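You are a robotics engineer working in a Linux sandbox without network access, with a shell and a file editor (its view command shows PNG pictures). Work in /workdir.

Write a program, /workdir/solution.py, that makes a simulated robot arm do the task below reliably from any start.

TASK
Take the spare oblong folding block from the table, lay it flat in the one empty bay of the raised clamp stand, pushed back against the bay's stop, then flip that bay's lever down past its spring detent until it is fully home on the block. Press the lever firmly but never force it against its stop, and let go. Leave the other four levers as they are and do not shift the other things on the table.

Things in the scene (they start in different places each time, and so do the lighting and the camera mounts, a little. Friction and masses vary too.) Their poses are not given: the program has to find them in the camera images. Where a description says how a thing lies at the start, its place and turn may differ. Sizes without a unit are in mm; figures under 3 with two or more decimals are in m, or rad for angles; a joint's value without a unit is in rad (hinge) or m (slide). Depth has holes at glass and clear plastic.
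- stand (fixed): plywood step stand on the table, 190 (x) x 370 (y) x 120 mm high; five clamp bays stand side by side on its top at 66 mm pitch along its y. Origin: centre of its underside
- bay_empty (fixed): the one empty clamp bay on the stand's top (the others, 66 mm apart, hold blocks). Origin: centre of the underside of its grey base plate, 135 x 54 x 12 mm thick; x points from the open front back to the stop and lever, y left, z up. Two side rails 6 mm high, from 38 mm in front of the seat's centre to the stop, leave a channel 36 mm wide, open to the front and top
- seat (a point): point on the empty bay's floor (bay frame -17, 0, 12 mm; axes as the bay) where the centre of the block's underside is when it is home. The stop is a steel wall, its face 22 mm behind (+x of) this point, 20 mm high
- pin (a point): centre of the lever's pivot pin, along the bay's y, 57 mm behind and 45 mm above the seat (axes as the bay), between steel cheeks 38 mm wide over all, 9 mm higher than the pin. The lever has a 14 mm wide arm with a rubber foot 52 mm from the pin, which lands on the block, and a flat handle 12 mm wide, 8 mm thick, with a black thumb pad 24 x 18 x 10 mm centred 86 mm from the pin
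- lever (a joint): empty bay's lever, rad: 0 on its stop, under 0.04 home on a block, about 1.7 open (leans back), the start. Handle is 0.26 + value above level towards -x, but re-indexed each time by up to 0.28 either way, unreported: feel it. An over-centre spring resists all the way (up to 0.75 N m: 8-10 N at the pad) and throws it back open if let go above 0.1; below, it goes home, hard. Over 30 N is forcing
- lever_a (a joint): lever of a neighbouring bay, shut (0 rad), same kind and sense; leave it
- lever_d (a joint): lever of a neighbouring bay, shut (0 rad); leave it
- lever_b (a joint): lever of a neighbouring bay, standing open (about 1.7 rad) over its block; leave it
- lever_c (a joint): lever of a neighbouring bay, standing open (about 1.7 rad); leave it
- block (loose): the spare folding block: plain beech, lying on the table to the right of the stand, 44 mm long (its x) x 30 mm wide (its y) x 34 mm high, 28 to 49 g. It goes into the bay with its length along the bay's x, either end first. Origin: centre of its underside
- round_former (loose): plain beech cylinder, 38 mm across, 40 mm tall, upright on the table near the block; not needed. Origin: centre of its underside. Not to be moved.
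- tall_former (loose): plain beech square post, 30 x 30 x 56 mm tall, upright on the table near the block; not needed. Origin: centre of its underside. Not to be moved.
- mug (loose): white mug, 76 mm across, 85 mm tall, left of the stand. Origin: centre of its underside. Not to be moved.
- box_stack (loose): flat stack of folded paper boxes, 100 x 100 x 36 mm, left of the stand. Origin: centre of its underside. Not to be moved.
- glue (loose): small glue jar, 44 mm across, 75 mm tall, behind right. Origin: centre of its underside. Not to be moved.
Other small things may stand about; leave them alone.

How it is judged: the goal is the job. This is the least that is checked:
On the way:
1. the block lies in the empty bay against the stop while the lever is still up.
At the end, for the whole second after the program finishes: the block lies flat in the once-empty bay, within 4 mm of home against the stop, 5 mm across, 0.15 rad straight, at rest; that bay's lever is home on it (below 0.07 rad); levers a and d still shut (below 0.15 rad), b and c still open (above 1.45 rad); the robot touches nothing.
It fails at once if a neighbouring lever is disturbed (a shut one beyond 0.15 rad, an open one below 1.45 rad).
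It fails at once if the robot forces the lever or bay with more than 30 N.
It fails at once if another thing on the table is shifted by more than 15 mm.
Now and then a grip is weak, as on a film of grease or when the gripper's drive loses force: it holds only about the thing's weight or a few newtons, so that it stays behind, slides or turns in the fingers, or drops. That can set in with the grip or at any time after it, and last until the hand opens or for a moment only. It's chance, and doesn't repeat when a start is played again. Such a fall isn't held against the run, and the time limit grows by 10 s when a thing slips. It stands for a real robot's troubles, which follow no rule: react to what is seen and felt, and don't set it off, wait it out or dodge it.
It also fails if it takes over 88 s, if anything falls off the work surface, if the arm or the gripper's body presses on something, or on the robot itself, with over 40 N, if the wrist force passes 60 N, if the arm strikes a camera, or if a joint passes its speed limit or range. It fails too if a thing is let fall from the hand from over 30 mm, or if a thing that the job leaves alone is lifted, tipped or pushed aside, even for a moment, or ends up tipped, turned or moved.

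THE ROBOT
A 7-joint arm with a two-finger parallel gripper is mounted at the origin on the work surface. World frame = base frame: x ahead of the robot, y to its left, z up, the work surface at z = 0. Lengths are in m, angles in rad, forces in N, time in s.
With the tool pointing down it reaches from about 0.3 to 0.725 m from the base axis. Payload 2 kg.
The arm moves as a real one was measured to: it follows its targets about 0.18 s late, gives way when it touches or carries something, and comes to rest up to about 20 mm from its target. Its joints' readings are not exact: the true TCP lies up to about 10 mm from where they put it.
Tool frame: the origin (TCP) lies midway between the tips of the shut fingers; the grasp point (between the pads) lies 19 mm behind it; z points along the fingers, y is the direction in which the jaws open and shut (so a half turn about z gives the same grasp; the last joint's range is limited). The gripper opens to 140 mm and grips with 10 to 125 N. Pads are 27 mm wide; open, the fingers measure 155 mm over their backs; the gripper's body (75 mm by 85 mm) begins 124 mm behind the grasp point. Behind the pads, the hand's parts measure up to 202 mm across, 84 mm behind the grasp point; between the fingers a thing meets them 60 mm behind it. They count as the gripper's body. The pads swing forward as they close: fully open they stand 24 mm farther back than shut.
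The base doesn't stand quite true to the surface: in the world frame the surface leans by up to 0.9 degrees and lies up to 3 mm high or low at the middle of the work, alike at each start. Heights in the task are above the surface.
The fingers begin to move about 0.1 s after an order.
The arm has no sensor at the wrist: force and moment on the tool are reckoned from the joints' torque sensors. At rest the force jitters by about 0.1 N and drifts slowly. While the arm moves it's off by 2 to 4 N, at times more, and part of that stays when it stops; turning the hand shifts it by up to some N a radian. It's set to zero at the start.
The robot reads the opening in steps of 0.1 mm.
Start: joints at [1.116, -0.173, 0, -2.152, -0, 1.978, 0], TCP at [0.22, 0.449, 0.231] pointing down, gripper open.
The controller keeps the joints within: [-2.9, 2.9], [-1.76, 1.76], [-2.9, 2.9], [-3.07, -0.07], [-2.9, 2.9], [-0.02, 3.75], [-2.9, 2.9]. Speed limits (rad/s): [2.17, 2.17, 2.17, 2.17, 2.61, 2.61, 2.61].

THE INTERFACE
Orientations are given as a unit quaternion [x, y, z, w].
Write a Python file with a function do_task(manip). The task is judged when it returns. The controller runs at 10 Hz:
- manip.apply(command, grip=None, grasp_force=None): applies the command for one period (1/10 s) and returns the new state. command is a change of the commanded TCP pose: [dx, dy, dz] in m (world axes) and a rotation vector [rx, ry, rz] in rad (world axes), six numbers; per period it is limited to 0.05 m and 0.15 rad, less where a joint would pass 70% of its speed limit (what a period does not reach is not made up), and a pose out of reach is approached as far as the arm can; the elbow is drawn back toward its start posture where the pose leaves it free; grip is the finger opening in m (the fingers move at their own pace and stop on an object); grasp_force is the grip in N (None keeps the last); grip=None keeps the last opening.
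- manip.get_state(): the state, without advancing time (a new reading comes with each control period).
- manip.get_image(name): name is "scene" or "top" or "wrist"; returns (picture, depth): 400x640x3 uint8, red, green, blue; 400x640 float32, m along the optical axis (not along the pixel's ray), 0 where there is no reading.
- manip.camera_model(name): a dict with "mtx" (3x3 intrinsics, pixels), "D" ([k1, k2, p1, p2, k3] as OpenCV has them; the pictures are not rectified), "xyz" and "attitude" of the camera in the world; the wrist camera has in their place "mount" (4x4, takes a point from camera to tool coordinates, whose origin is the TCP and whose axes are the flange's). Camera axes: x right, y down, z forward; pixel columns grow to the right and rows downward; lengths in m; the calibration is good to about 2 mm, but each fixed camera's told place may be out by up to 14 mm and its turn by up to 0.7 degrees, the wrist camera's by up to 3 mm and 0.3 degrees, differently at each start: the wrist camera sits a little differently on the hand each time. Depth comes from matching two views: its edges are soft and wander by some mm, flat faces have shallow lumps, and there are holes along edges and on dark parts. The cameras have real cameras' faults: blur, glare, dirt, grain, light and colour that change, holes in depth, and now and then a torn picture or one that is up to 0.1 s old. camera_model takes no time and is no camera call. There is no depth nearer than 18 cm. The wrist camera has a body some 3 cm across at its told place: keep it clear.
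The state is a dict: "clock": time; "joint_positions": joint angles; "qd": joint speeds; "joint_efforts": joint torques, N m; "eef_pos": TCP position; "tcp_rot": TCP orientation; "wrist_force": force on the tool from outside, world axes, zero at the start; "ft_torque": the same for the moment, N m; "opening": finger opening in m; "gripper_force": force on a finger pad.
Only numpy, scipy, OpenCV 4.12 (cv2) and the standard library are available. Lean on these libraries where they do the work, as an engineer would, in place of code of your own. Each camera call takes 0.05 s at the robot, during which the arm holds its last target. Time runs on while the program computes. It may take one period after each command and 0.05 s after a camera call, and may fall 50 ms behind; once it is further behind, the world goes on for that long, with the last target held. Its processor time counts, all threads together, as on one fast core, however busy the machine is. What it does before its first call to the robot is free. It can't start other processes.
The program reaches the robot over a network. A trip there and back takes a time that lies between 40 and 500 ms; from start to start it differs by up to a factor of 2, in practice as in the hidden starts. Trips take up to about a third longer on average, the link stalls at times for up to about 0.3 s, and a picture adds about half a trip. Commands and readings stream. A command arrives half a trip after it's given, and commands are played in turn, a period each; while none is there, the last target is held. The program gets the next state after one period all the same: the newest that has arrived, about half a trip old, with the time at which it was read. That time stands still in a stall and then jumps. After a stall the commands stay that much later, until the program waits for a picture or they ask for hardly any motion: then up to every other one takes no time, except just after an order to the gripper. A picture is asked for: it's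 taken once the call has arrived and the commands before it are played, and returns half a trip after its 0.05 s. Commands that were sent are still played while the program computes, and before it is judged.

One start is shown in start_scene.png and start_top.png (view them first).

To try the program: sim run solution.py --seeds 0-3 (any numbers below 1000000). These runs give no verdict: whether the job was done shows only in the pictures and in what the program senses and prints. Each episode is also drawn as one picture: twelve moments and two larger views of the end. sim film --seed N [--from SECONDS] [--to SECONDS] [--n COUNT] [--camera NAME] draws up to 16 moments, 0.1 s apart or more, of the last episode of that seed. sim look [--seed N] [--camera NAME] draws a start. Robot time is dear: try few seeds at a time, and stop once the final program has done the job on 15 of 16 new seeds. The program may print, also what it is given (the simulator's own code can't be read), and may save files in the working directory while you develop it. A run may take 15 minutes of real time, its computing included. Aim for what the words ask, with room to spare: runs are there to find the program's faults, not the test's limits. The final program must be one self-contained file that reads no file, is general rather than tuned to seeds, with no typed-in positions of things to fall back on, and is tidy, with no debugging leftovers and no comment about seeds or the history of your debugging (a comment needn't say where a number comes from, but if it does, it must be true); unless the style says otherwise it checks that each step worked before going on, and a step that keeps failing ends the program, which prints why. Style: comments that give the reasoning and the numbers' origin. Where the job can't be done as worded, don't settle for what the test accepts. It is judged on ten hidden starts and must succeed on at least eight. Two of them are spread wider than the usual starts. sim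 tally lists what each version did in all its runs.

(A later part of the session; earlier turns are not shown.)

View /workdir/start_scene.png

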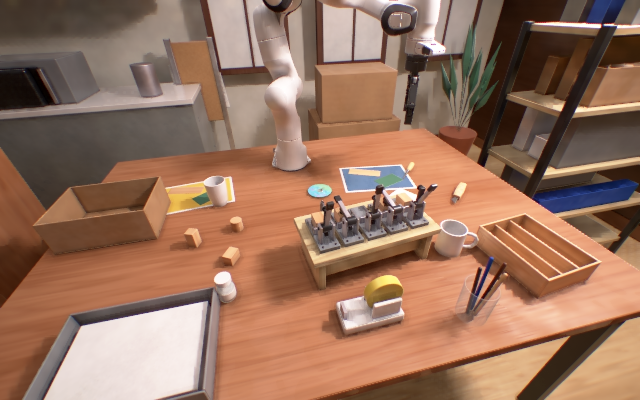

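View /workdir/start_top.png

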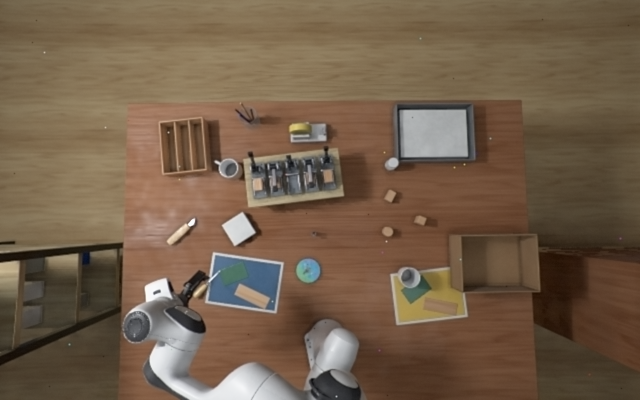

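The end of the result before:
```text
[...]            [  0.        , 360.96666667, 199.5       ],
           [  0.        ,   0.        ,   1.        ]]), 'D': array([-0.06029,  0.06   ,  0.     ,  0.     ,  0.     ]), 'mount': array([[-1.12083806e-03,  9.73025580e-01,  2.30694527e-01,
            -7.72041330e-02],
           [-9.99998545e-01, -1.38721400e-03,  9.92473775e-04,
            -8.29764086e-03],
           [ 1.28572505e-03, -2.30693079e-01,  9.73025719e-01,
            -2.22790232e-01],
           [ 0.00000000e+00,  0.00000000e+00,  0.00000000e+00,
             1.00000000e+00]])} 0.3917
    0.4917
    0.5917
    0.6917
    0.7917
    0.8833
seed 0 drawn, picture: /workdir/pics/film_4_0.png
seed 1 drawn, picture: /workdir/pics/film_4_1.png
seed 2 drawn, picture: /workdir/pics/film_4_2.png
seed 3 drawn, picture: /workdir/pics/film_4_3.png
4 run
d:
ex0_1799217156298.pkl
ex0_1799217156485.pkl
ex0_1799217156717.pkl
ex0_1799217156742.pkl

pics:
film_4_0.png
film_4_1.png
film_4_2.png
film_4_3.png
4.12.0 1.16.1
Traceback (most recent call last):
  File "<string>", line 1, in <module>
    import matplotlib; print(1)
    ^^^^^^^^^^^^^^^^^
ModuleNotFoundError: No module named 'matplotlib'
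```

```bash
cd /workdir; cat > v0.py <<'E'
import pickle,glob,numpy as np,cv2
from scipy.spatial.transform import Rotation as R
def cloud(d,cm,T):
    v,u=np.mgrid[:400,:640]
    n=cv2.undistortPoints(np.c_[u.ravel(),v.ravel()].astype(np.float32)[:,None],cm['mtx'],cm['D']).reshape(400,640,2)
    P=np.dstack([n*d[...,None],d]); return P@T[:3,:3].T+T[:3,3]
rows=[]
for f in sorted(glob.glob('d/ex0*')):
    o=pickle.load(open(f,'rb'))
    (im,d),cm,s=o['top']
    T=np.eye(4);T[:3,:3]=R.from_quat(cm['attitude']).as_matrix();T[:3,3]=cm['xyz']
    P=cloud(d,cm,T)
    h=cv2.applyColorMap(np.clip((P[...,2]+.02)/.25*255,0,255).astype(np.uint8),cv2.COLORMAP_TURBO);h[d==0]=0
    rows.append(np.hstack([cv2.resize(x[90:290,180:480],None,fx=2.5,fy=2.5,interpolation=cv2.INTER_CUBIC) for x in (im[...,::-1],h)]))
cv2.imwrite('a.png',np.vstack(rows))
E
python3 v0.py
```

View /workdir/a.png

View /workdir/pics/film_4_0.png

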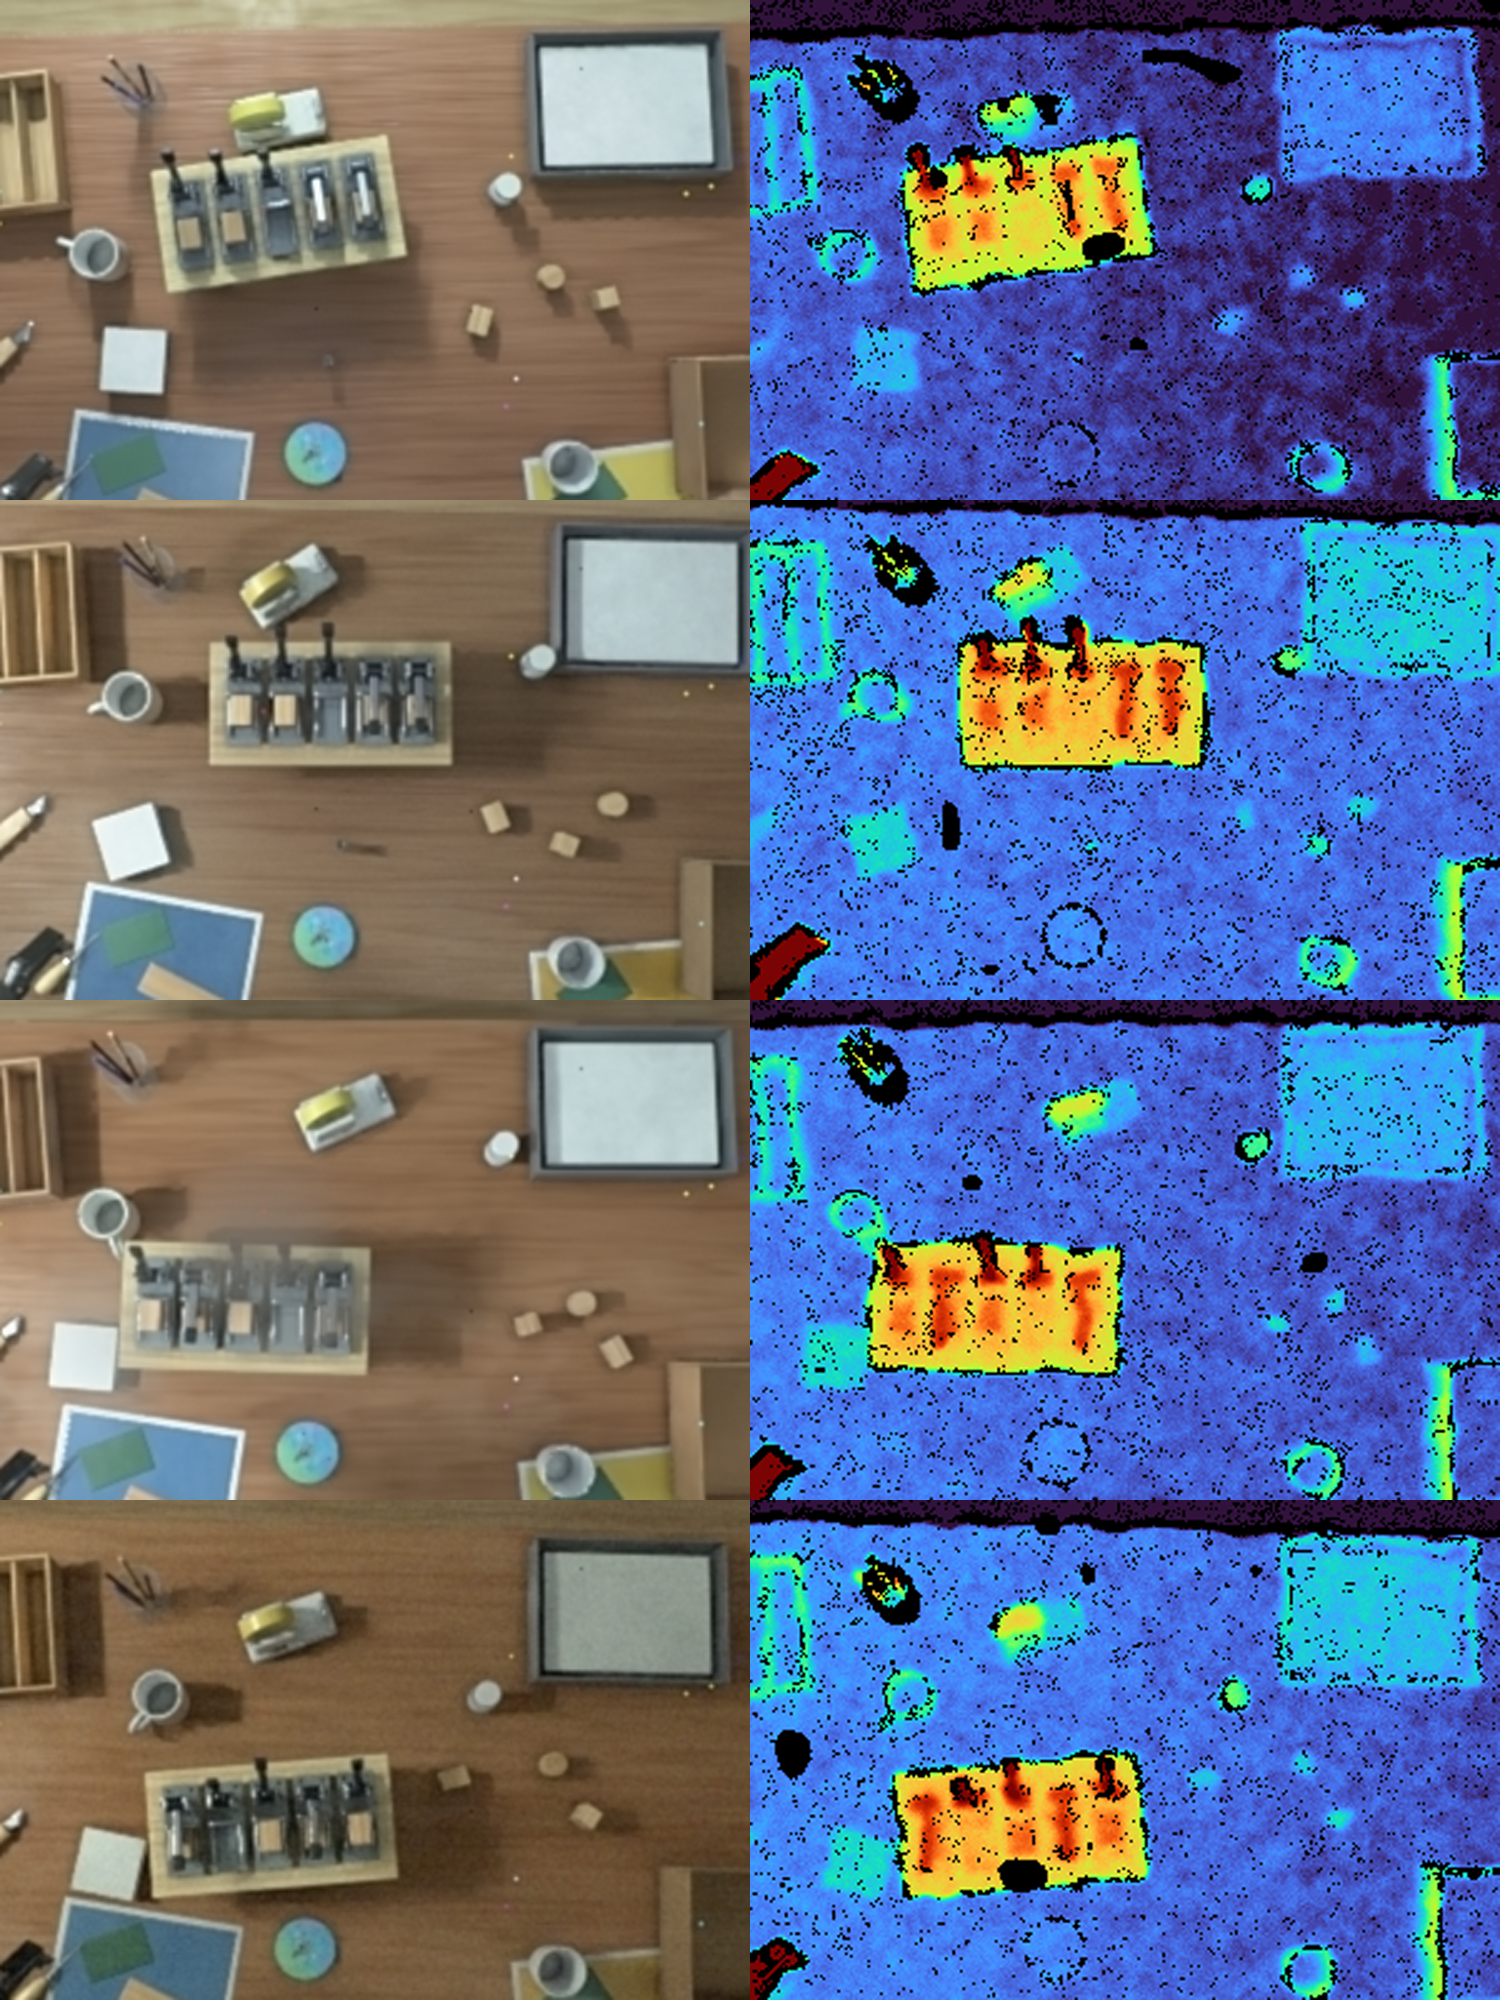

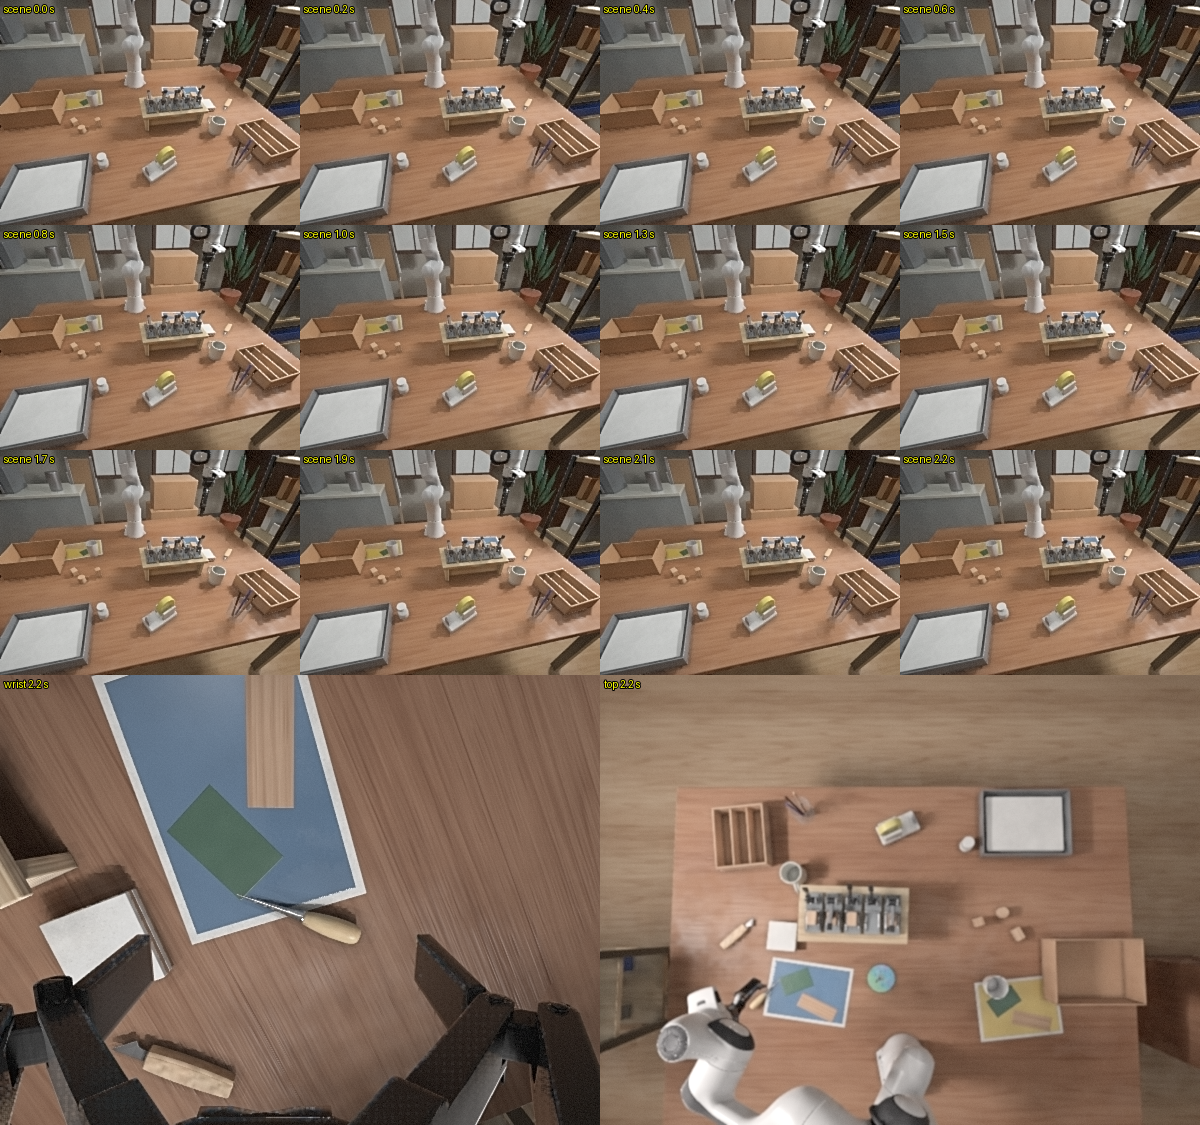

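```bash
cd /workdir; cat > ex1.py <<'E'
import numpy as np, pickle, time, cv2
from scipy.spatial.transform import Rotation as R
def cloud(d,cm,T):
    v,u=np.mgrid[:400,:640]
    n=cv2.undistortPoints(np.c_[u.ravel(),v.ravel()].astype(np.float32)[:,None],cm['mtx'],cm['D']).reshape(400,640,2)
    P=np.dstack([n*d[...,None],d]); return P@T[:3,:3].T+T[:3,3]
def down(yaw): return R.from_euler('z',yaw)*R.from_euler('x',np.pi)
def do_task(m):
    out={'log':[],'shots':[]}
    s=m.get_state()
    st={'p':s['eef_pos'].copy(),'r':R.from_quat(s['tcp_rot'])}
    def step(p,r,**k):
        s=m.apply(np.r_[p-st['p'],(r*st['r'].inv()).as_rotvec()],**k); st['p']=p.copy(); st['r']=r
        out['log'].append((p.copy(),r.as_quat(),s)); return s
    def move(p,r,v=.25,**k):
        p=np.array(p,float);p0,r0=st['p'],st['r']; w=(r*r0.inv()).as_rotvec()
        n=int(max(np.linalg.norm(p-p0)/v,np.linalg.norm(w)/.7,.3)*10)+1
        for i in range(1,n+1):
            a=.5-.5*np.cos(np.pi*i/n); step(p0+a*(p-p0),R.from_rotvec(a*w)*r0,**k)
        for i in range(8): s=step(p,r)
        print(s['clock'],'err',(s['eef_pos']-p)*1000,(R.from_quat(s['tcp_rot'])*r.inv()).as_rotvec(),s['wrist_force'])
    def shot(n):
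        out['shots'].append((n,m.get_image(n),m.camera_model(n),m.get_state()))
    shot('top')
    _,(im,d),cm,_=out['shots'][0]
    T=np.eye(4);T[:3,:3]=R.from_quat(cm['attitude']).as_matrix();T[:3,3]=cm['xyz']
    P=cloud(d,cm,T)
    k=((P[...,2]>.085)&(P[...,2]<.2)&(d>0)&(P[...,0]>.25)&(abs(P[...,1])<.45)).astype(np.uint8)
    k=cv2.morphologyEx(cv2.morphologyEx(k,cv2.MORPH_CLOSE,np.ones((3,3))),cv2.MORPH_OPEN,np.ones((11,11)))
    n,l,stt,_=cv2.connectedComponentsWithStats(k); i=1+np.argmax(stt[1:,4])
    c,wh,a=cv2.minAreaRect(P[(l==i)&(d>0)&(P[...,2]>.085)][:,:2].astype(np.float32)); a=np.radians((a+45)%90-45);print(c,wh,a)
    c=np.array(c); ex=np.array([np.cos(a),np.sin(a)])
    move([.25,.42,.34],st['r'])
    move([*c,.33],down(a)); shot('wrist')
    move([*(c-.02*ex),.26],down(a)); shot('wrist')
    move([*(c-.04*ex),.24],down(a),grip=0.); shot('wrist')
    move([*(c-.02*ex),.30],down(a),grip=0.03); shot('wrist')
    move([.48,-.3,.25],down(0),grip=.14); shot('wrist')
    move([.48,-.3,.12],down(0)); shot('wrist');shot('scene')
    pickle.dump(out,open('d/ex1_%.3f.pkl'%c[0],'wb'))
E
sim run ex1.py --seeds 0-2; ls d
```

```text
seed 0: ran (13.98 s, 0.06 s of it while the program computed)
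  peaks (forces smoothed over 0.04 s; joint_speed as a share of its limit): {'wrist_N': 2.87, 'joint_speed': 0.31}
  printed:
    (0.5082995295524597, 0.17130634188652039) (0.38061875104904175, 0.19166430830955505) -0.015363243696449109
    1.4583 err [ 1.01705393  5.13753372 -1.83503234] [ 0.01958329  0.00083074 -0.01394206] [0.74149432 0.06289695 0.11790445]
    3.9667 err [-2.38889136 -5.34369424 -3.34086981] [-0.01411619 -0.0006972   0.02141338] [ 3.26661724 -4.91368741 -1.26656652]
    5.3083 err [ 4.91412328 -3.43681105 -0.88625295] [-0.01912474  0.00766803  0.01993293] [ 4.44155627 -5.59498174 -1.53872257]
    6.6417 err [ 3.44058836 -3.51638564 -1.43249305] [-0.01934316  0.01257769  0.02018082] [ 6.12760742 -3.9524139  -1.48097872]
    7.9833 err [ 4.09078566 -2.37498047 -3.97922629] [-0.00824071 -0.02111464  0.00360183] [ 7.24138904 -4.51429933 -0.81567893]
    10.825 err [-5.05904748  0.9746084  -3.28610583] [-0.00670698  0.01006418 -0.00634577] [ 4.86704977 -4.85590681 -0.23565741]
    12.3667 err [-2.17111001 -1.23221488 -5.36987394] [-0.0033859   0.01921756 -0.00805893] [ 5.49773681 -4.80379226 -1.53779656]
seed 1: ran (14.17 s, 0.05 s of it while the program computed)
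  peaks (forces smoothed over 0.04 s; joint_speed as a share of its limit): {'wrist_N': 2.88, 'joint_speed': 0.36}
  printed:
    (0.6354658603668213, 0.14394433796405792) (0.1864825338125229, 0.3711802065372467) 0.12033140516678602
    1.4583 err [ 1.00319814  5.14560585 -1.83188802] [ 0.01958033  0.00082217 -0.01391608] [0.20942917 1.59450362 2.08691887]
    4.1583 err [ 3.91990501  1.58448443 -4.40339006] [ 0.00750049 -0.01547023  0.01977812] [-4.50849848  0.89070223 -1.62975446]
    5.5 err [ 3.83770592  2.02715404 -1.61880255] [0.0045276  0.01163575 0.01712823] [-3.7437541   0.38761113  0.67112975]
    6.8417 err [ 3.04546288  2.41753628 -2.72054785] [0.00587334 0.01605685 0.01716642] [-4.21782732  1.06251065 -0.48935351]
    8.1833 err [ 1.37912989  2.78847965 -4.94349245] [ 0.01361182 -0.01201012  0.01821058] [-2.78253983 -0.71959829  1.73950314]
    11.025 err [-5.79001016  4.23270302 -2.81826741] [ 0.00469854  0.01146305 -0.00739542] [-3.38631207  0.37054915  0.19140988]
    12.5667 err [-2.07219114 -1.45004037 -5.33140495] [-0.00401415  0.01941237 -0.00805088] [-5.15084065 -0.25561161  0.97560465]
seed 2: ran (14.23 s, 0.05 s of it while the program computed)
  peaks (forces smoothed over 0.04 s; joint_speed as a share of its limit): {'wrist_N': 2.89, 'joint_speed': 0.31}
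  printed:
    (0.47677841782569885, 0.1325071007013321) (0.19127479195594788, 0.3785941004753113) 0.1069416387394913
    1.5 err [ 1.07727506  5.1006985  -1.81759438] [ 0.01962771  0.00084554 -0.01409334] [ 0.98117263 -0.96415959  1.52485124]
    3.7917 err [-4.63431802 -4.10882856 -3.10572243] [-0.00895055  0.00556481  0.02070651] [-0.48412397 -2.53578238  1.27225636]
    5.2083 err [ 4.13338041 -3.41021648 -0.49388275] [-0.01700887  0.01006413  0.01749724] [-0.3312609  -1.87983574 -0.57581728]
    6.625 err [ 2.38158991 -3.40129577 -0.86197655] [-0.01647832  0.01508248  0.01776013] [-0.08457006 -1.87749903 -0.36620939]
    8.0333 err [ 3.43540993 -2.20107945 -4.5412648 ] [-0.00683384 -0.01951886  0.00265761] [-1.51826312 -2.24414309  0.27152933]
    10.8417 err [-4.6018187   0.7767387  -3.44569768] [-0.00747414  0.00950619 -0.00573639] [-1.85771164 -2.53257072 -1.01673778]
    12.475 err [-2.22644161 -1.39932695 -5.31518717] [-0.00396396  0.01944663 -0.00810863] [-0.89550396 -2.16988918 -0.43031188]
seed 0 drawn, picture: /workdir/pics/film_7_0.png
seed 1 drawn, picture: /workdir/pics/film_7_1.png
seed 2 drawn, picture: /workdir/pics/film_7_2.png
3 run
ex0_1799217156298.pkl
ex0_1799217156485.pkl
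ex0_1799217156717.pkl
ex0_1799217156742.pkl
ex1_0.477.pkl
ex1_0.508.pkl
ex1_0.635.pkl
```

```bash
cd /workdir; cat > v1.py <<'E'
import pickle,glob,sys,numpy as np,cv2
from scipy.spatial.transform import Rotation as R
from ex1 import cloud
o=pickle.load(open(sys.argv[1],'rb'));rows=[]
for n,(im,d),cm,s in o['shots']:
    if n!='wrist':continue
    T=np.eye(4);T[:3,:3]=R.from_quat(s['tcp_rot']).as_matrix();T[:3,3]=s['eef_pos'];T=T@cm['mount']
    P=cloud(d,cm,T)
    z0=.1 if s['eef_pos'][1]>-.2 else -.02
    h=cv2.applyColorMap(np.clip((P[...,2]-z0)/.12*255,0,255).astype(np.uint8),cv2.COLORMAP_TURBO);h[d==0]=0
    rows.append(np.hstack([im[...,::-1],h]))
cv2.imwrite('a.png',np.vstack(rows[:3]));cv2.imwrite('b.png',np.vstack(rows[3:]))
E
python3 v1.py d/ex1_0.508.pkl
```

View /workdir/a.png

View /workdir/b.png

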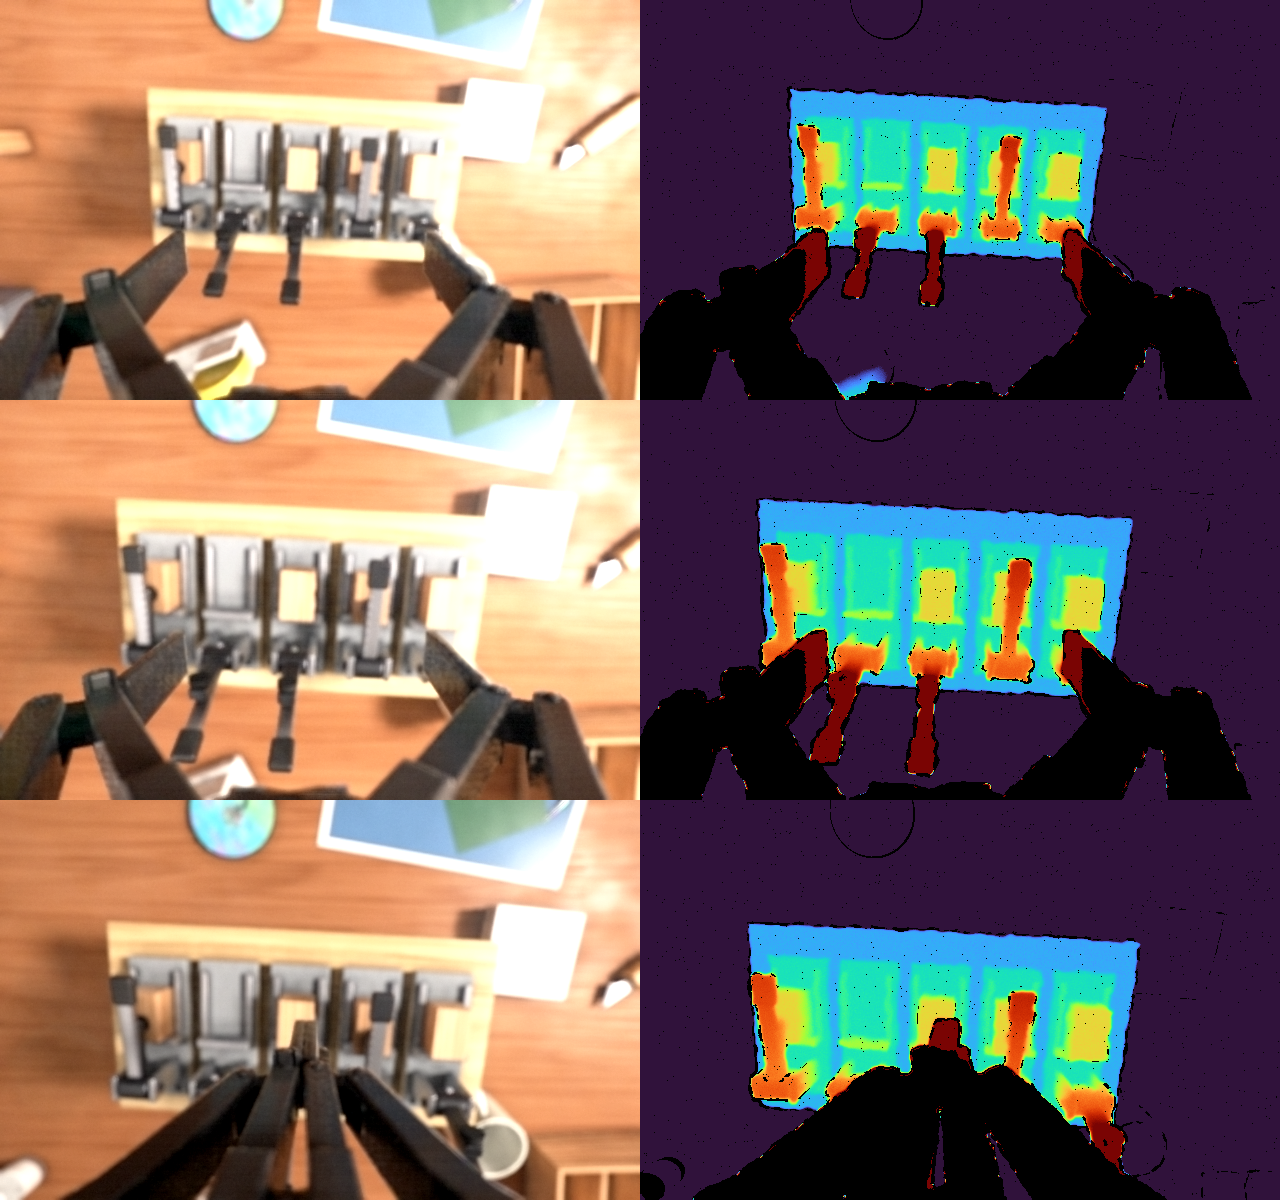

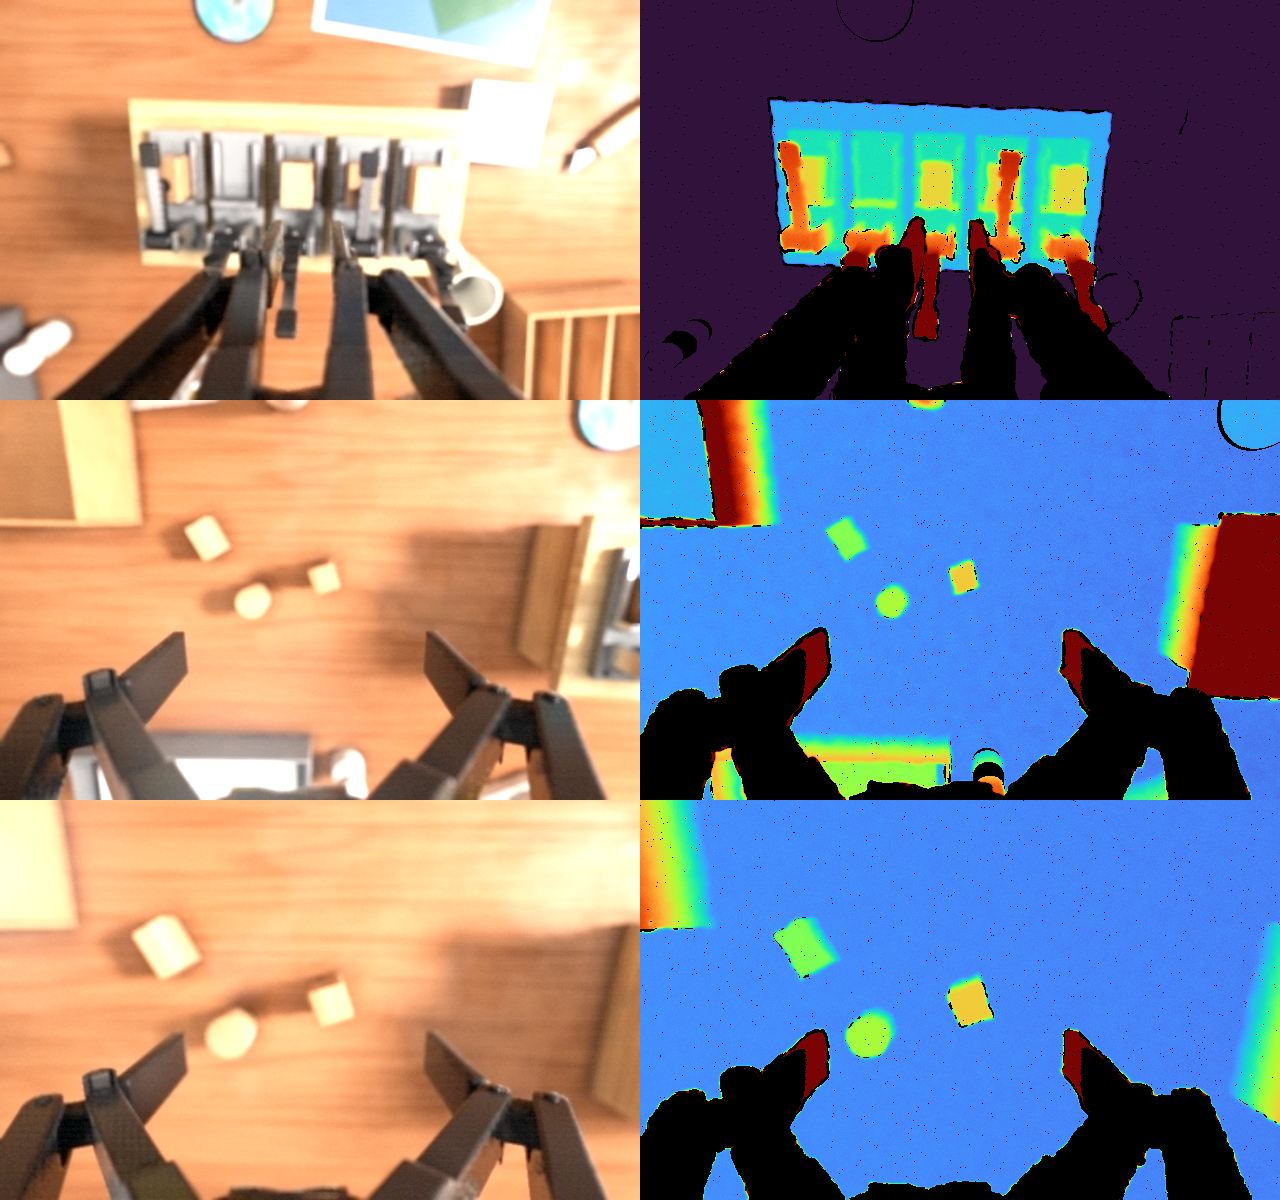

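```bash
cd /workdir; cat > v2.py <<'E'
import pickle,glob,sys,numpy as np,cv2
from scipy.spatial.transform import Rotation as R
from ex1 import cloud
np.set_printoptions(precision=2,suppress=True,linewidth=200)
rows=[]
for f in sorted(glob.glob('d/ex1*')):
  o=pickle.load(open(f,'rb'))
  for j,(n,(im,d),cm,s) in enumerate(o['shots'][1:5]):
    T=np.eye(4);T[:3,:3]=R.from_quat(s['tcp_rot']).as_matrix();T[:3,3]=s['eef_pos'];T=T@cm['mount']
    P=cloud(d,cm,T)[d>0]
    Pt=cloud(d,cm,cm['mount'])[d>0]
    fg=Pt[(Pt[:,2]<.004)&(abs(Pt[:,0])<.02)&(Pt[:,2]>-.04)&(abs(Pt[:,1])<.09)]
    print('fingers', [np.percentile(fg[fg[:,1]*sg>0],[2,50,98],axis=0).T.ravel()*1000 for sg in(1,-1)],s['opening'])
    def fit(Q):
        for t in (.01,.004,.002,.002):
            A=np.c_[Q[:,:2]-Q[:,:2].mean(0),np.ones(len(Q))];c=np.linalg.lstsq(A,Q[:,2],rcond=None)[0];m=Q[:,:2].mean(0);r=Q[:,2]-A@c;Q=Q[abs(r)<t]
        return c,m,r.std()
    ct,mt,sd=fit(P[abs(P[:,2])<.015])
    h=P[:,2]-(P[:,:2]-mt)@ct[:2]-ct[2]
    cs,ms,sd2=fit(P[abs(h-.12)<.005])
    print(f,j,'table',ct*1000,sd*1000,'stand',cs*1000,sd2*1000, np.median(h[abs(h-.12)<.005]))
    h=P[:,2]-(P[:,:2]-ms)@cs[:2]-cs[2]
    c,wh,a=cv2.minAreaRect(P[abs(h)<.003][:,:2].astype(np.float32)); a=np.radians((a+45)%90-45);print('   ',np.array(c)*1000,np.array(wh)*1000,a*1000)
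    if j==1:
        Q=np.c_[(P[:,:2]-c)@np.array([[np.cos(a),-np.sin(a)],[np.sin(a),np.cos(a)]]),h]
        k=(h>-.01)&(h<.17)&(Pt[:,2]>.002)|(abs(Pt[:,1])<.05)&(h>0);Q=Q[k];Q=Q[np.argsort(Q[:,2])]
        I=np.zeros((600,1000,3),np.uint8);S=np.zeros((600,600,3),np.uint8)
        col=cv2.applyColorMap(np.clip(Q[:,2]/.08*255,0,255).astype(np.uint8),cv2.COLORMAP_TURBO)[:,0]
        for q,cc in zip(Q,col):
            cv2.circle(I,(int(500-q[1]*2500),int(350-q[0]*2500)),1,cc.tolist(),-1)
            b=int(round(q[1]/.066))
            if abs(q[1]-b*.066)<.005 and abs(b)<3: cv2.circle(S,(int(250+q[0]*2500),int(550-q[2]*2500)),1,[(255,0,0),(0,255,0),(0,0,255),(0,255,255),(255,255,255)][b+2],-1)
        for x in range(-100,140,20): S[:,int(250+x*2.5)]|=60
        for x in range(0,200,20): S[int(550-x*2.5)]|=60
        rows.append(np.hstack([I,S]))
cv2.imwrite('a.png',np.vstack(rows))
for p,q,s in o['log'][30:90]: print(round(s['clock'],2),p*1000,(s['eef_pos']-p)*1000,s['wrist_force'],round(s['opening'],4))
E
python3 v2.py
```

View /workdir/a.png

```text
fingers [array([-11.25,  -1.34,  16.36,  69.87,  71.13,  80.06, -39.74, -32.84, -12.26]), array([-10.78,  -1.99,  16.05, -83.85, -70.1 , -68.94, -39.56, -32.3 ,  -8.53])] 0.13996499999999998
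d/ex1_0.477.pkl 0 table [10.65  2.21  2.25] 0.944183175116497 stand [ 13.15   2.2  122.64] 0.8847788589911438 0.12064367781590372
    [570.7 113.2] [381.51 530.38] 75.48713465072787
fingers [array([-11.28,  -0.76,  16.66,  70.34,  71.35,  83.14, -39.6 , -31.95, -10.2 ]), array([-11.17,  -1.19,  17.15, -84.62, -70.36, -69.25, -39.73, -31.71,   0.07])] 0.13996499999999998
d/ex1_0.477.pkl 1 table [9.29 3.94 2.22] 0.9100989376358724 stand [ 12.77   3.42 122.68] 0.8333385630111123 0.12054575610604995
    [500.79  97.65] [314.91 575.55] 342.8448392504953
fingers [array([-11.8 , -10.82,  12.9 ,   0.21,   4.14,  27.56, -39.61, -24.3 ,   0.52]), array([-11.61,  -9.78,  11.73, -36.74,  -4.55,  -0.2 , -39.55, -25.84,  -1.23])] 0.0
d/ex1_0.477.pkl 2 table [9.14 4.66 2.39] 0.8982874495966325 stand [ 15.11   4.24 122.87] 0.8219003758995811 0.12050038376169478
    [484.8  118.54] [213.13 370.4 ] 78.93802550173892
fingers [array([-11.1 ,  -7.89,  15.38,  14.6 ,  16.72,  33.24, -39.42, -23.48,   1.2 ]), array([-11.79,  -9.83,  15.86, -44.1 , -18.13, -14.27, -39.68, -25.99,   2.29])] 0.030056999999999997
d/ex1_0.477.pkl 3 table [10.    4.17  2.56] 0.9284875113250256 stand [ 13.07   3.95 122.9 ] 0.866139714502449 0.12060392201691768
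    [560.59  65.67] [354.8  485.18] 77.24244909233433
fingers [array([-11.3 ,  -2.87,  17.07,  69.82,  70.82,  85.32, -39.68, -33.22, -10.69]), array([-11.77,  -2.78,  15.8 , -82.04, -70.03, -68.74, -39.85, -33.55,  -4.19])] 0.13996499999999998
d/ex1_0.508.pkl 0 table [12.86 -3.28  8.32] 0.9210906780048683 stand [ 15.11  -3.82 127.81] 0.8799160332440645 0.1198855200069489
    [572.57 203.6 ] [414.36 471.02] 174.31411322636933
fingers [array([-11.26,  -2.87,  16.15,  69.84,  70.95,  86.97, -39.69, -33.32,  -3.9 ]), array([-12.09,  -2.09,  16.8 , -83.88, -70.  , -68.79, -39.88, -33.04,  -4.56])] 0.13996499999999998
d/ex1_0.508.pkl 1 table [12.11 -2.76  7.66] 0.8836405289916263 stand [ 15.17  -3.77 127.39] 0.8321875804082695 0.11985663990831996
    [511.28 114.74] [285.16 482.3 ] 280.66325687996687
fingers [array([-12.37, -11.33,  10.16,   0.13,   4.09,  32.17, -39.48, -24.62,   1.4 ]), array([-12.31, -11.58,   8.45, -25.21,  -4.39,  -0.22, -39.39, -26.05,  -1.44])] 0.0
d/ex1_0.508.pkl 2 table [12.27 -1.96  7.61] 0.8792975755516433 stand [ 18.62  -3.1  127.53] 0.8141277387171811 0.11982128679842693
    [541.24 157.02] [292.35 378.03] 45.25529197960905
fingers [array([-12.35,  -7.17,  16.81,  14.71,  16.18,  34.38, -39.29, -25.71,   0.36]), array([-12.45, -10.23,  18.09, -32.14, -17.46, -14.65, -39.62, -26.68,  -0.17])] 0.030056999999999997
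d/ex1_0.508.pkl 3 table [12.67 -2.49  8.18] 0.9044228762796535 stand [ 17.1   -3.4  127.83] 0.8667672635314416 0.11990082611624993
    [581.73 155.22] [382.53 344.14] -46.555517964002185
fingers [array([-12.15,  -0.45,  17.13,  72.7 ,  73.79,  86.48, -39.62, -32.1 ,  -5.58]), array([-12.62,  -3.08,  17.54, -81.67, -67.12, -65.92, -39.6 , -32.31,  -5.76])] 0.13996499999999998
d/ex1_0.635.pkl 0 table [12.64 -1.93  6.54] 0.9175466887210738 stand [ 13.05  -2.5  126.94] 0.8858860118700136 0.12031427612317964
    [684.91 198.29] [275.61 543.91] 114.06705939405279
fingers [array([-12.43,  -2.77,  17.11,  72.63,  73.69,  84.76, -39.83, -32.28,  -8.05]), array([-12.32,  -2.75,  16.63, -84.51, -67.04, -65.57, -39.76, -32.08,  -5.22])] 0.13996499999999998
d/ex1_0.635.pkl 1 table [12.56 -3.3   5.72] 0.8650985039579143 stand [ 12.09  -3.09 126.6 ] 0.8329836985576254 0.12028776223850003
    [688.16 162.46] [284.46 662.19] 69.73131532695608
fingers [array([-13.07, -12.09,   3.43,   0.27,   5.48,  15.88, -39.4 , -24.07,   1.42]), array([-12.61, -10.09,   8.97, -34.15,  -2.99,  -0.18, -39.24, -27.21,   1.95])] 0.0
d/ex1_0.635.pkl 2 table [12.83 -2.56  5.95] 0.8438264529370776 stand [ 17.24  -2.49 126.63] 0.7987498103913429 0.12025918521566914
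    [686.66  87.02] [254.2  419.85] 126.47137299423414
fingers [array([-12.51,  -6.87,  15.21,  17.75,  19.2 ,  40.56, -39.41, -24.68,   0.4 ]), array([-12.74,  -9.5 ,  13.25, -36.98, -16.4 , -12.01, -39.57, -23.41,   0.99])] 0.030056999999999997
d/ex1_0.635.pkl 3 table [13.92 -2.78  6.66] 0.8869384254413862 stand [ 13.88  -2.79 127.3 ] 0.8517684472586643 0.12032419631625815
    [729.08 113.55] [343.02 373.67] 122.83852166174343
3.26 [632.84 145.83 330.07] [-29.89  12.59  -3.55] [-3.01 -0.2  -0.7 ] 0.14
3.36 [635.47 143.94 330.  ] [-17.26   4.24  -4.52] [-4.94  0.81 -0.07] 0.14
3.46 [635.47 143.94 330.  ] [-6.11 -3.02 -5.47] [-4.35 -0.32  1.06] 0.14
3.56 [635.47 143.94 330.  ] [ 0.64 -6.54 -6.21] [-2.82  1.09 -1.04] 0.14
3.66 [635.47 143.94 330.  ] [ 3.42 -5.81 -6.41] [-3.63  0.74 -1.43] 0.14
3.76 [635.47 143.94 330.  ] [ 3.87 -3.18 -5.8 ] [-3.79  1.24 -2.57] 0.14
3.86 [635.47 143.94 330.  ] [ 3.69 -0.9  -4.83] [-4.13  1.36 -1.99] 0.14
3.96 [635.47 143.94 330.  ] [ 3.75  0.42 -4.26] [-4.25  1.09 -1.08] 0.14
4.06 [635.47 143.94 330.  ] [ 3.88  1.09 -4.21] [-4.39  1.01 -1.56] 0.14
4.16 [635.47 143.94 330.  ] [ 3.92  1.58 -4.4 ] [-4.51  0.89 -1.63] 0.14
4.4 [632.56 143.59 319.75] [6.87 2.92 5.49] [-4.97  0.75 -1.7 ] 0.14
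4.5 [625.54 142.74 295.  ] [13.89  3.68 30.11] [-4.65  0.62 -1.11] 0.14
4.6 [618.52 141.9  270.25] [19.27  3.93 51.15] [-4.98  0.77  1.96] 0.14
4.7 [615.61 141.54 260.  ] [21.57  3.72 46.3 ] [-4.76  0.48  2.06] 0.14
4.8 [615.61 141.54 260.  ] [19.47  3.   22.34] [-2.45  1.17  0.73] 0.14
4.89 [615.61 141.54 260.  ] [14.56  2.18  2.57] [-3.82 -0.48 -0.06] 0.14
5.0 [615.61 141.54 260.  ] [ 9.15  1.79 -8.89] [-4.19 -1.28 -1.06] 0.14
5.1 [615.61 141.54 260.  ] [ 6.49  1.95 -9.5 ] [-3.12  0.18 -0.21] 0.14
5.2 [615.61 141.54 260.  ] [ 5.44  2.16 -6.18] [-3.32  0.69  0.61] 0.14
5.3 [615.61 141.54 260.  ] [ 4.86  2.19 -3.07] [-3.78  0.83  0.44] 0.14
5.4 [615.61 141.54 260.  ] [ 4.29  2.1  -1.62] [-3.65  0.61  0.85] 0.14
5.5 [615.61 141.54 260.  ] [ 3.84  2.03 -1.62] [-3.74  0.39  0.67] 0.14
5.74 [612.7  141.19 257.07] [6.05 2.4  0.22] [-4.3   0.6   1.12] 0.14
5.84 [605.68 140.34 250.  ] [13.04  3.23  7.05] [-3.82  0.28  1.28] 0.1321
5.94 [598.66 139.49 242.93] [19.49  4.03 12.16] [-4.33  0.92  2.08] 0.1072
6.04 [595.76 139.14 240.  ] [19.74  4.06  9.87] [-3.68  0.22  1.75] 0.0823
6.14 [595.76 139.14 240.  ] [14.67  3.47  2.89] [-4.62  0.51 -0.15] 0.0573
6.24 [595.76 139.14 240.  ] [ 9.2   2.95 -2.42] [-5.05  0.54  0.13] 0.0323
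6.34 [595.76 139.14 240.  ] [ 5.53  2.72 -4.28] [-5.68  0.96 -0.5 ] 0.0072
6.44 [595.76 139.14 240.  ] [ 3.87  2.63 -3.88] [-5.23  1.05 -0.24] 0.0
6.54 [595.76 139.14 240.  ] [ 3.27  2.53 -2.99] [-4.55  0.8  -0.52] 0.0
6.64 [595.76 139.14 240.  ] [ 3.1   2.44 -2.51] [-4.12  0.94 -0.43] 0.0
6.74 [595.76 139.14 240.  ] [ 3.08  2.41 -2.52] [-4.07  0.96 -0.4 ] 0.0
6.84 [595.76 139.14 240.  ] [ 3.05  2.42 -2.72] [-4.22  1.06 -0.49] 0.0
7.08 [598.66 139.49 248.79] [  0.08   2.14 -11.71] [-3.72  1.01  0.01] 0.0
7.18 [605.68 140.34 270.  ] [ -6.91   1.3  -32.73] [-4.03  0.92 -0.88] 0.0079
7.28 [612.7  141.19 291.21] [-12.29   0.78 -51.04] [-5.63  0.32 -2.35] 0.0294
7.38 [615.61 141.54 300.  ] [-10.74   1.24 -47.64] [-4.52 -1.02 -2.19] 0.0301
7.47 [615.61 141.54 300.  ] [ -7.71   1.6  -28.43] [-5.37  0.19 -1.28] 0.0301
7.58 [615.61 141.54 300.  ] [-3.69  1.92 -7.29] [-4.22  0.07  1.28] 0.0301
7.67 [615.61 141.54 300.  ] [-1.28  2.13  1.5 ] [-3.33 -0.31  0.56] 0.0301
7.78 [615.61 141.54 300.  ] [0.13 2.42 2.31] [-3.27 -0.44  0.67] 0.0301
7.88 [615.61 141.54 300.  ] [ 0.48  2.6  -0.8 ] [-3.24 -0.64  0.51] 0.0301
7.98 [615.61 141.54 300.  ] [ 0.72  2.68 -3.65] [-2.63 -1.23  1.21] 0.0301
8.08 [615.61 141.54 300.  ] [ 1.07  2.75 -4.95] [-2.96 -0.81  1.61] 0.0301
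8.18 [615.61 141.54 300.  ] [ 1.38  2.79 -4.94] [-2.78 -0.72  1.74] 0.0301
8.43 [614.69 138.53 299.66] [ 2.92  5.89 -3.71] [-3.81 -0.96  1.14] 0.0301
8.53 [611.94 129.58 298.65] [ 5.74 14.61 -2.67] [-3.82 -0.3   1.02] 0.0379
8.62 [607.44 114.93 296.99] [10.64 27.53 -1.02] [-4.17  0.73  1.47] 0.0628
8.72 [601.31  94.99 294.73] [17.9  42.11  1.15] [-4.58  1.73  0.53] 0.0877
8.82 [593.73  70.3  291.93] [25.68 55.94  2.51] [-4.9   1.71  1.35] 0.1127
8.92 [584.89  41.52 288.67] [31.29 68.88  3.13] [-4.93  2.34  0.63] 0.1357
9.03 [575.04   9.45 285.04] [33.58 74.82  3.88] [-3.45  0.5  -1.14] 0.14
9.12 [564.45 -25.03 281.14] [36.25 79.69  5.7 ] [-4.67  0.68  0.87] 0.14
9.22 [553.4  -61.   277.06] [38.07 82.22  7.56] [-3.24  2.55  0.19] 0.14
9.32 [542.21 -97.46 272.94] [38.3  82.82  8.88] [-4.33  2.42  0.91] 0.14
9.43 [ 531.16 -133.42  268.86] [37.03 81.68  9.47] [-4.25  0.08 -0.84] 0.14
9.53 [ 520.57 -167.91  264.96] [34.59 78.9   9.37] [-4.57  2.05  0.29] 0.14
9.62 [ 510.72 -199.98  261.33] [31.28 74.48  8.74] [-3.82  0.63  1.1 ] 0.14
9.72 [ 501.88 -228.75  258.07] [27.39 68.47  7.73] [-4.58  0.82  0.82] 0.14
```

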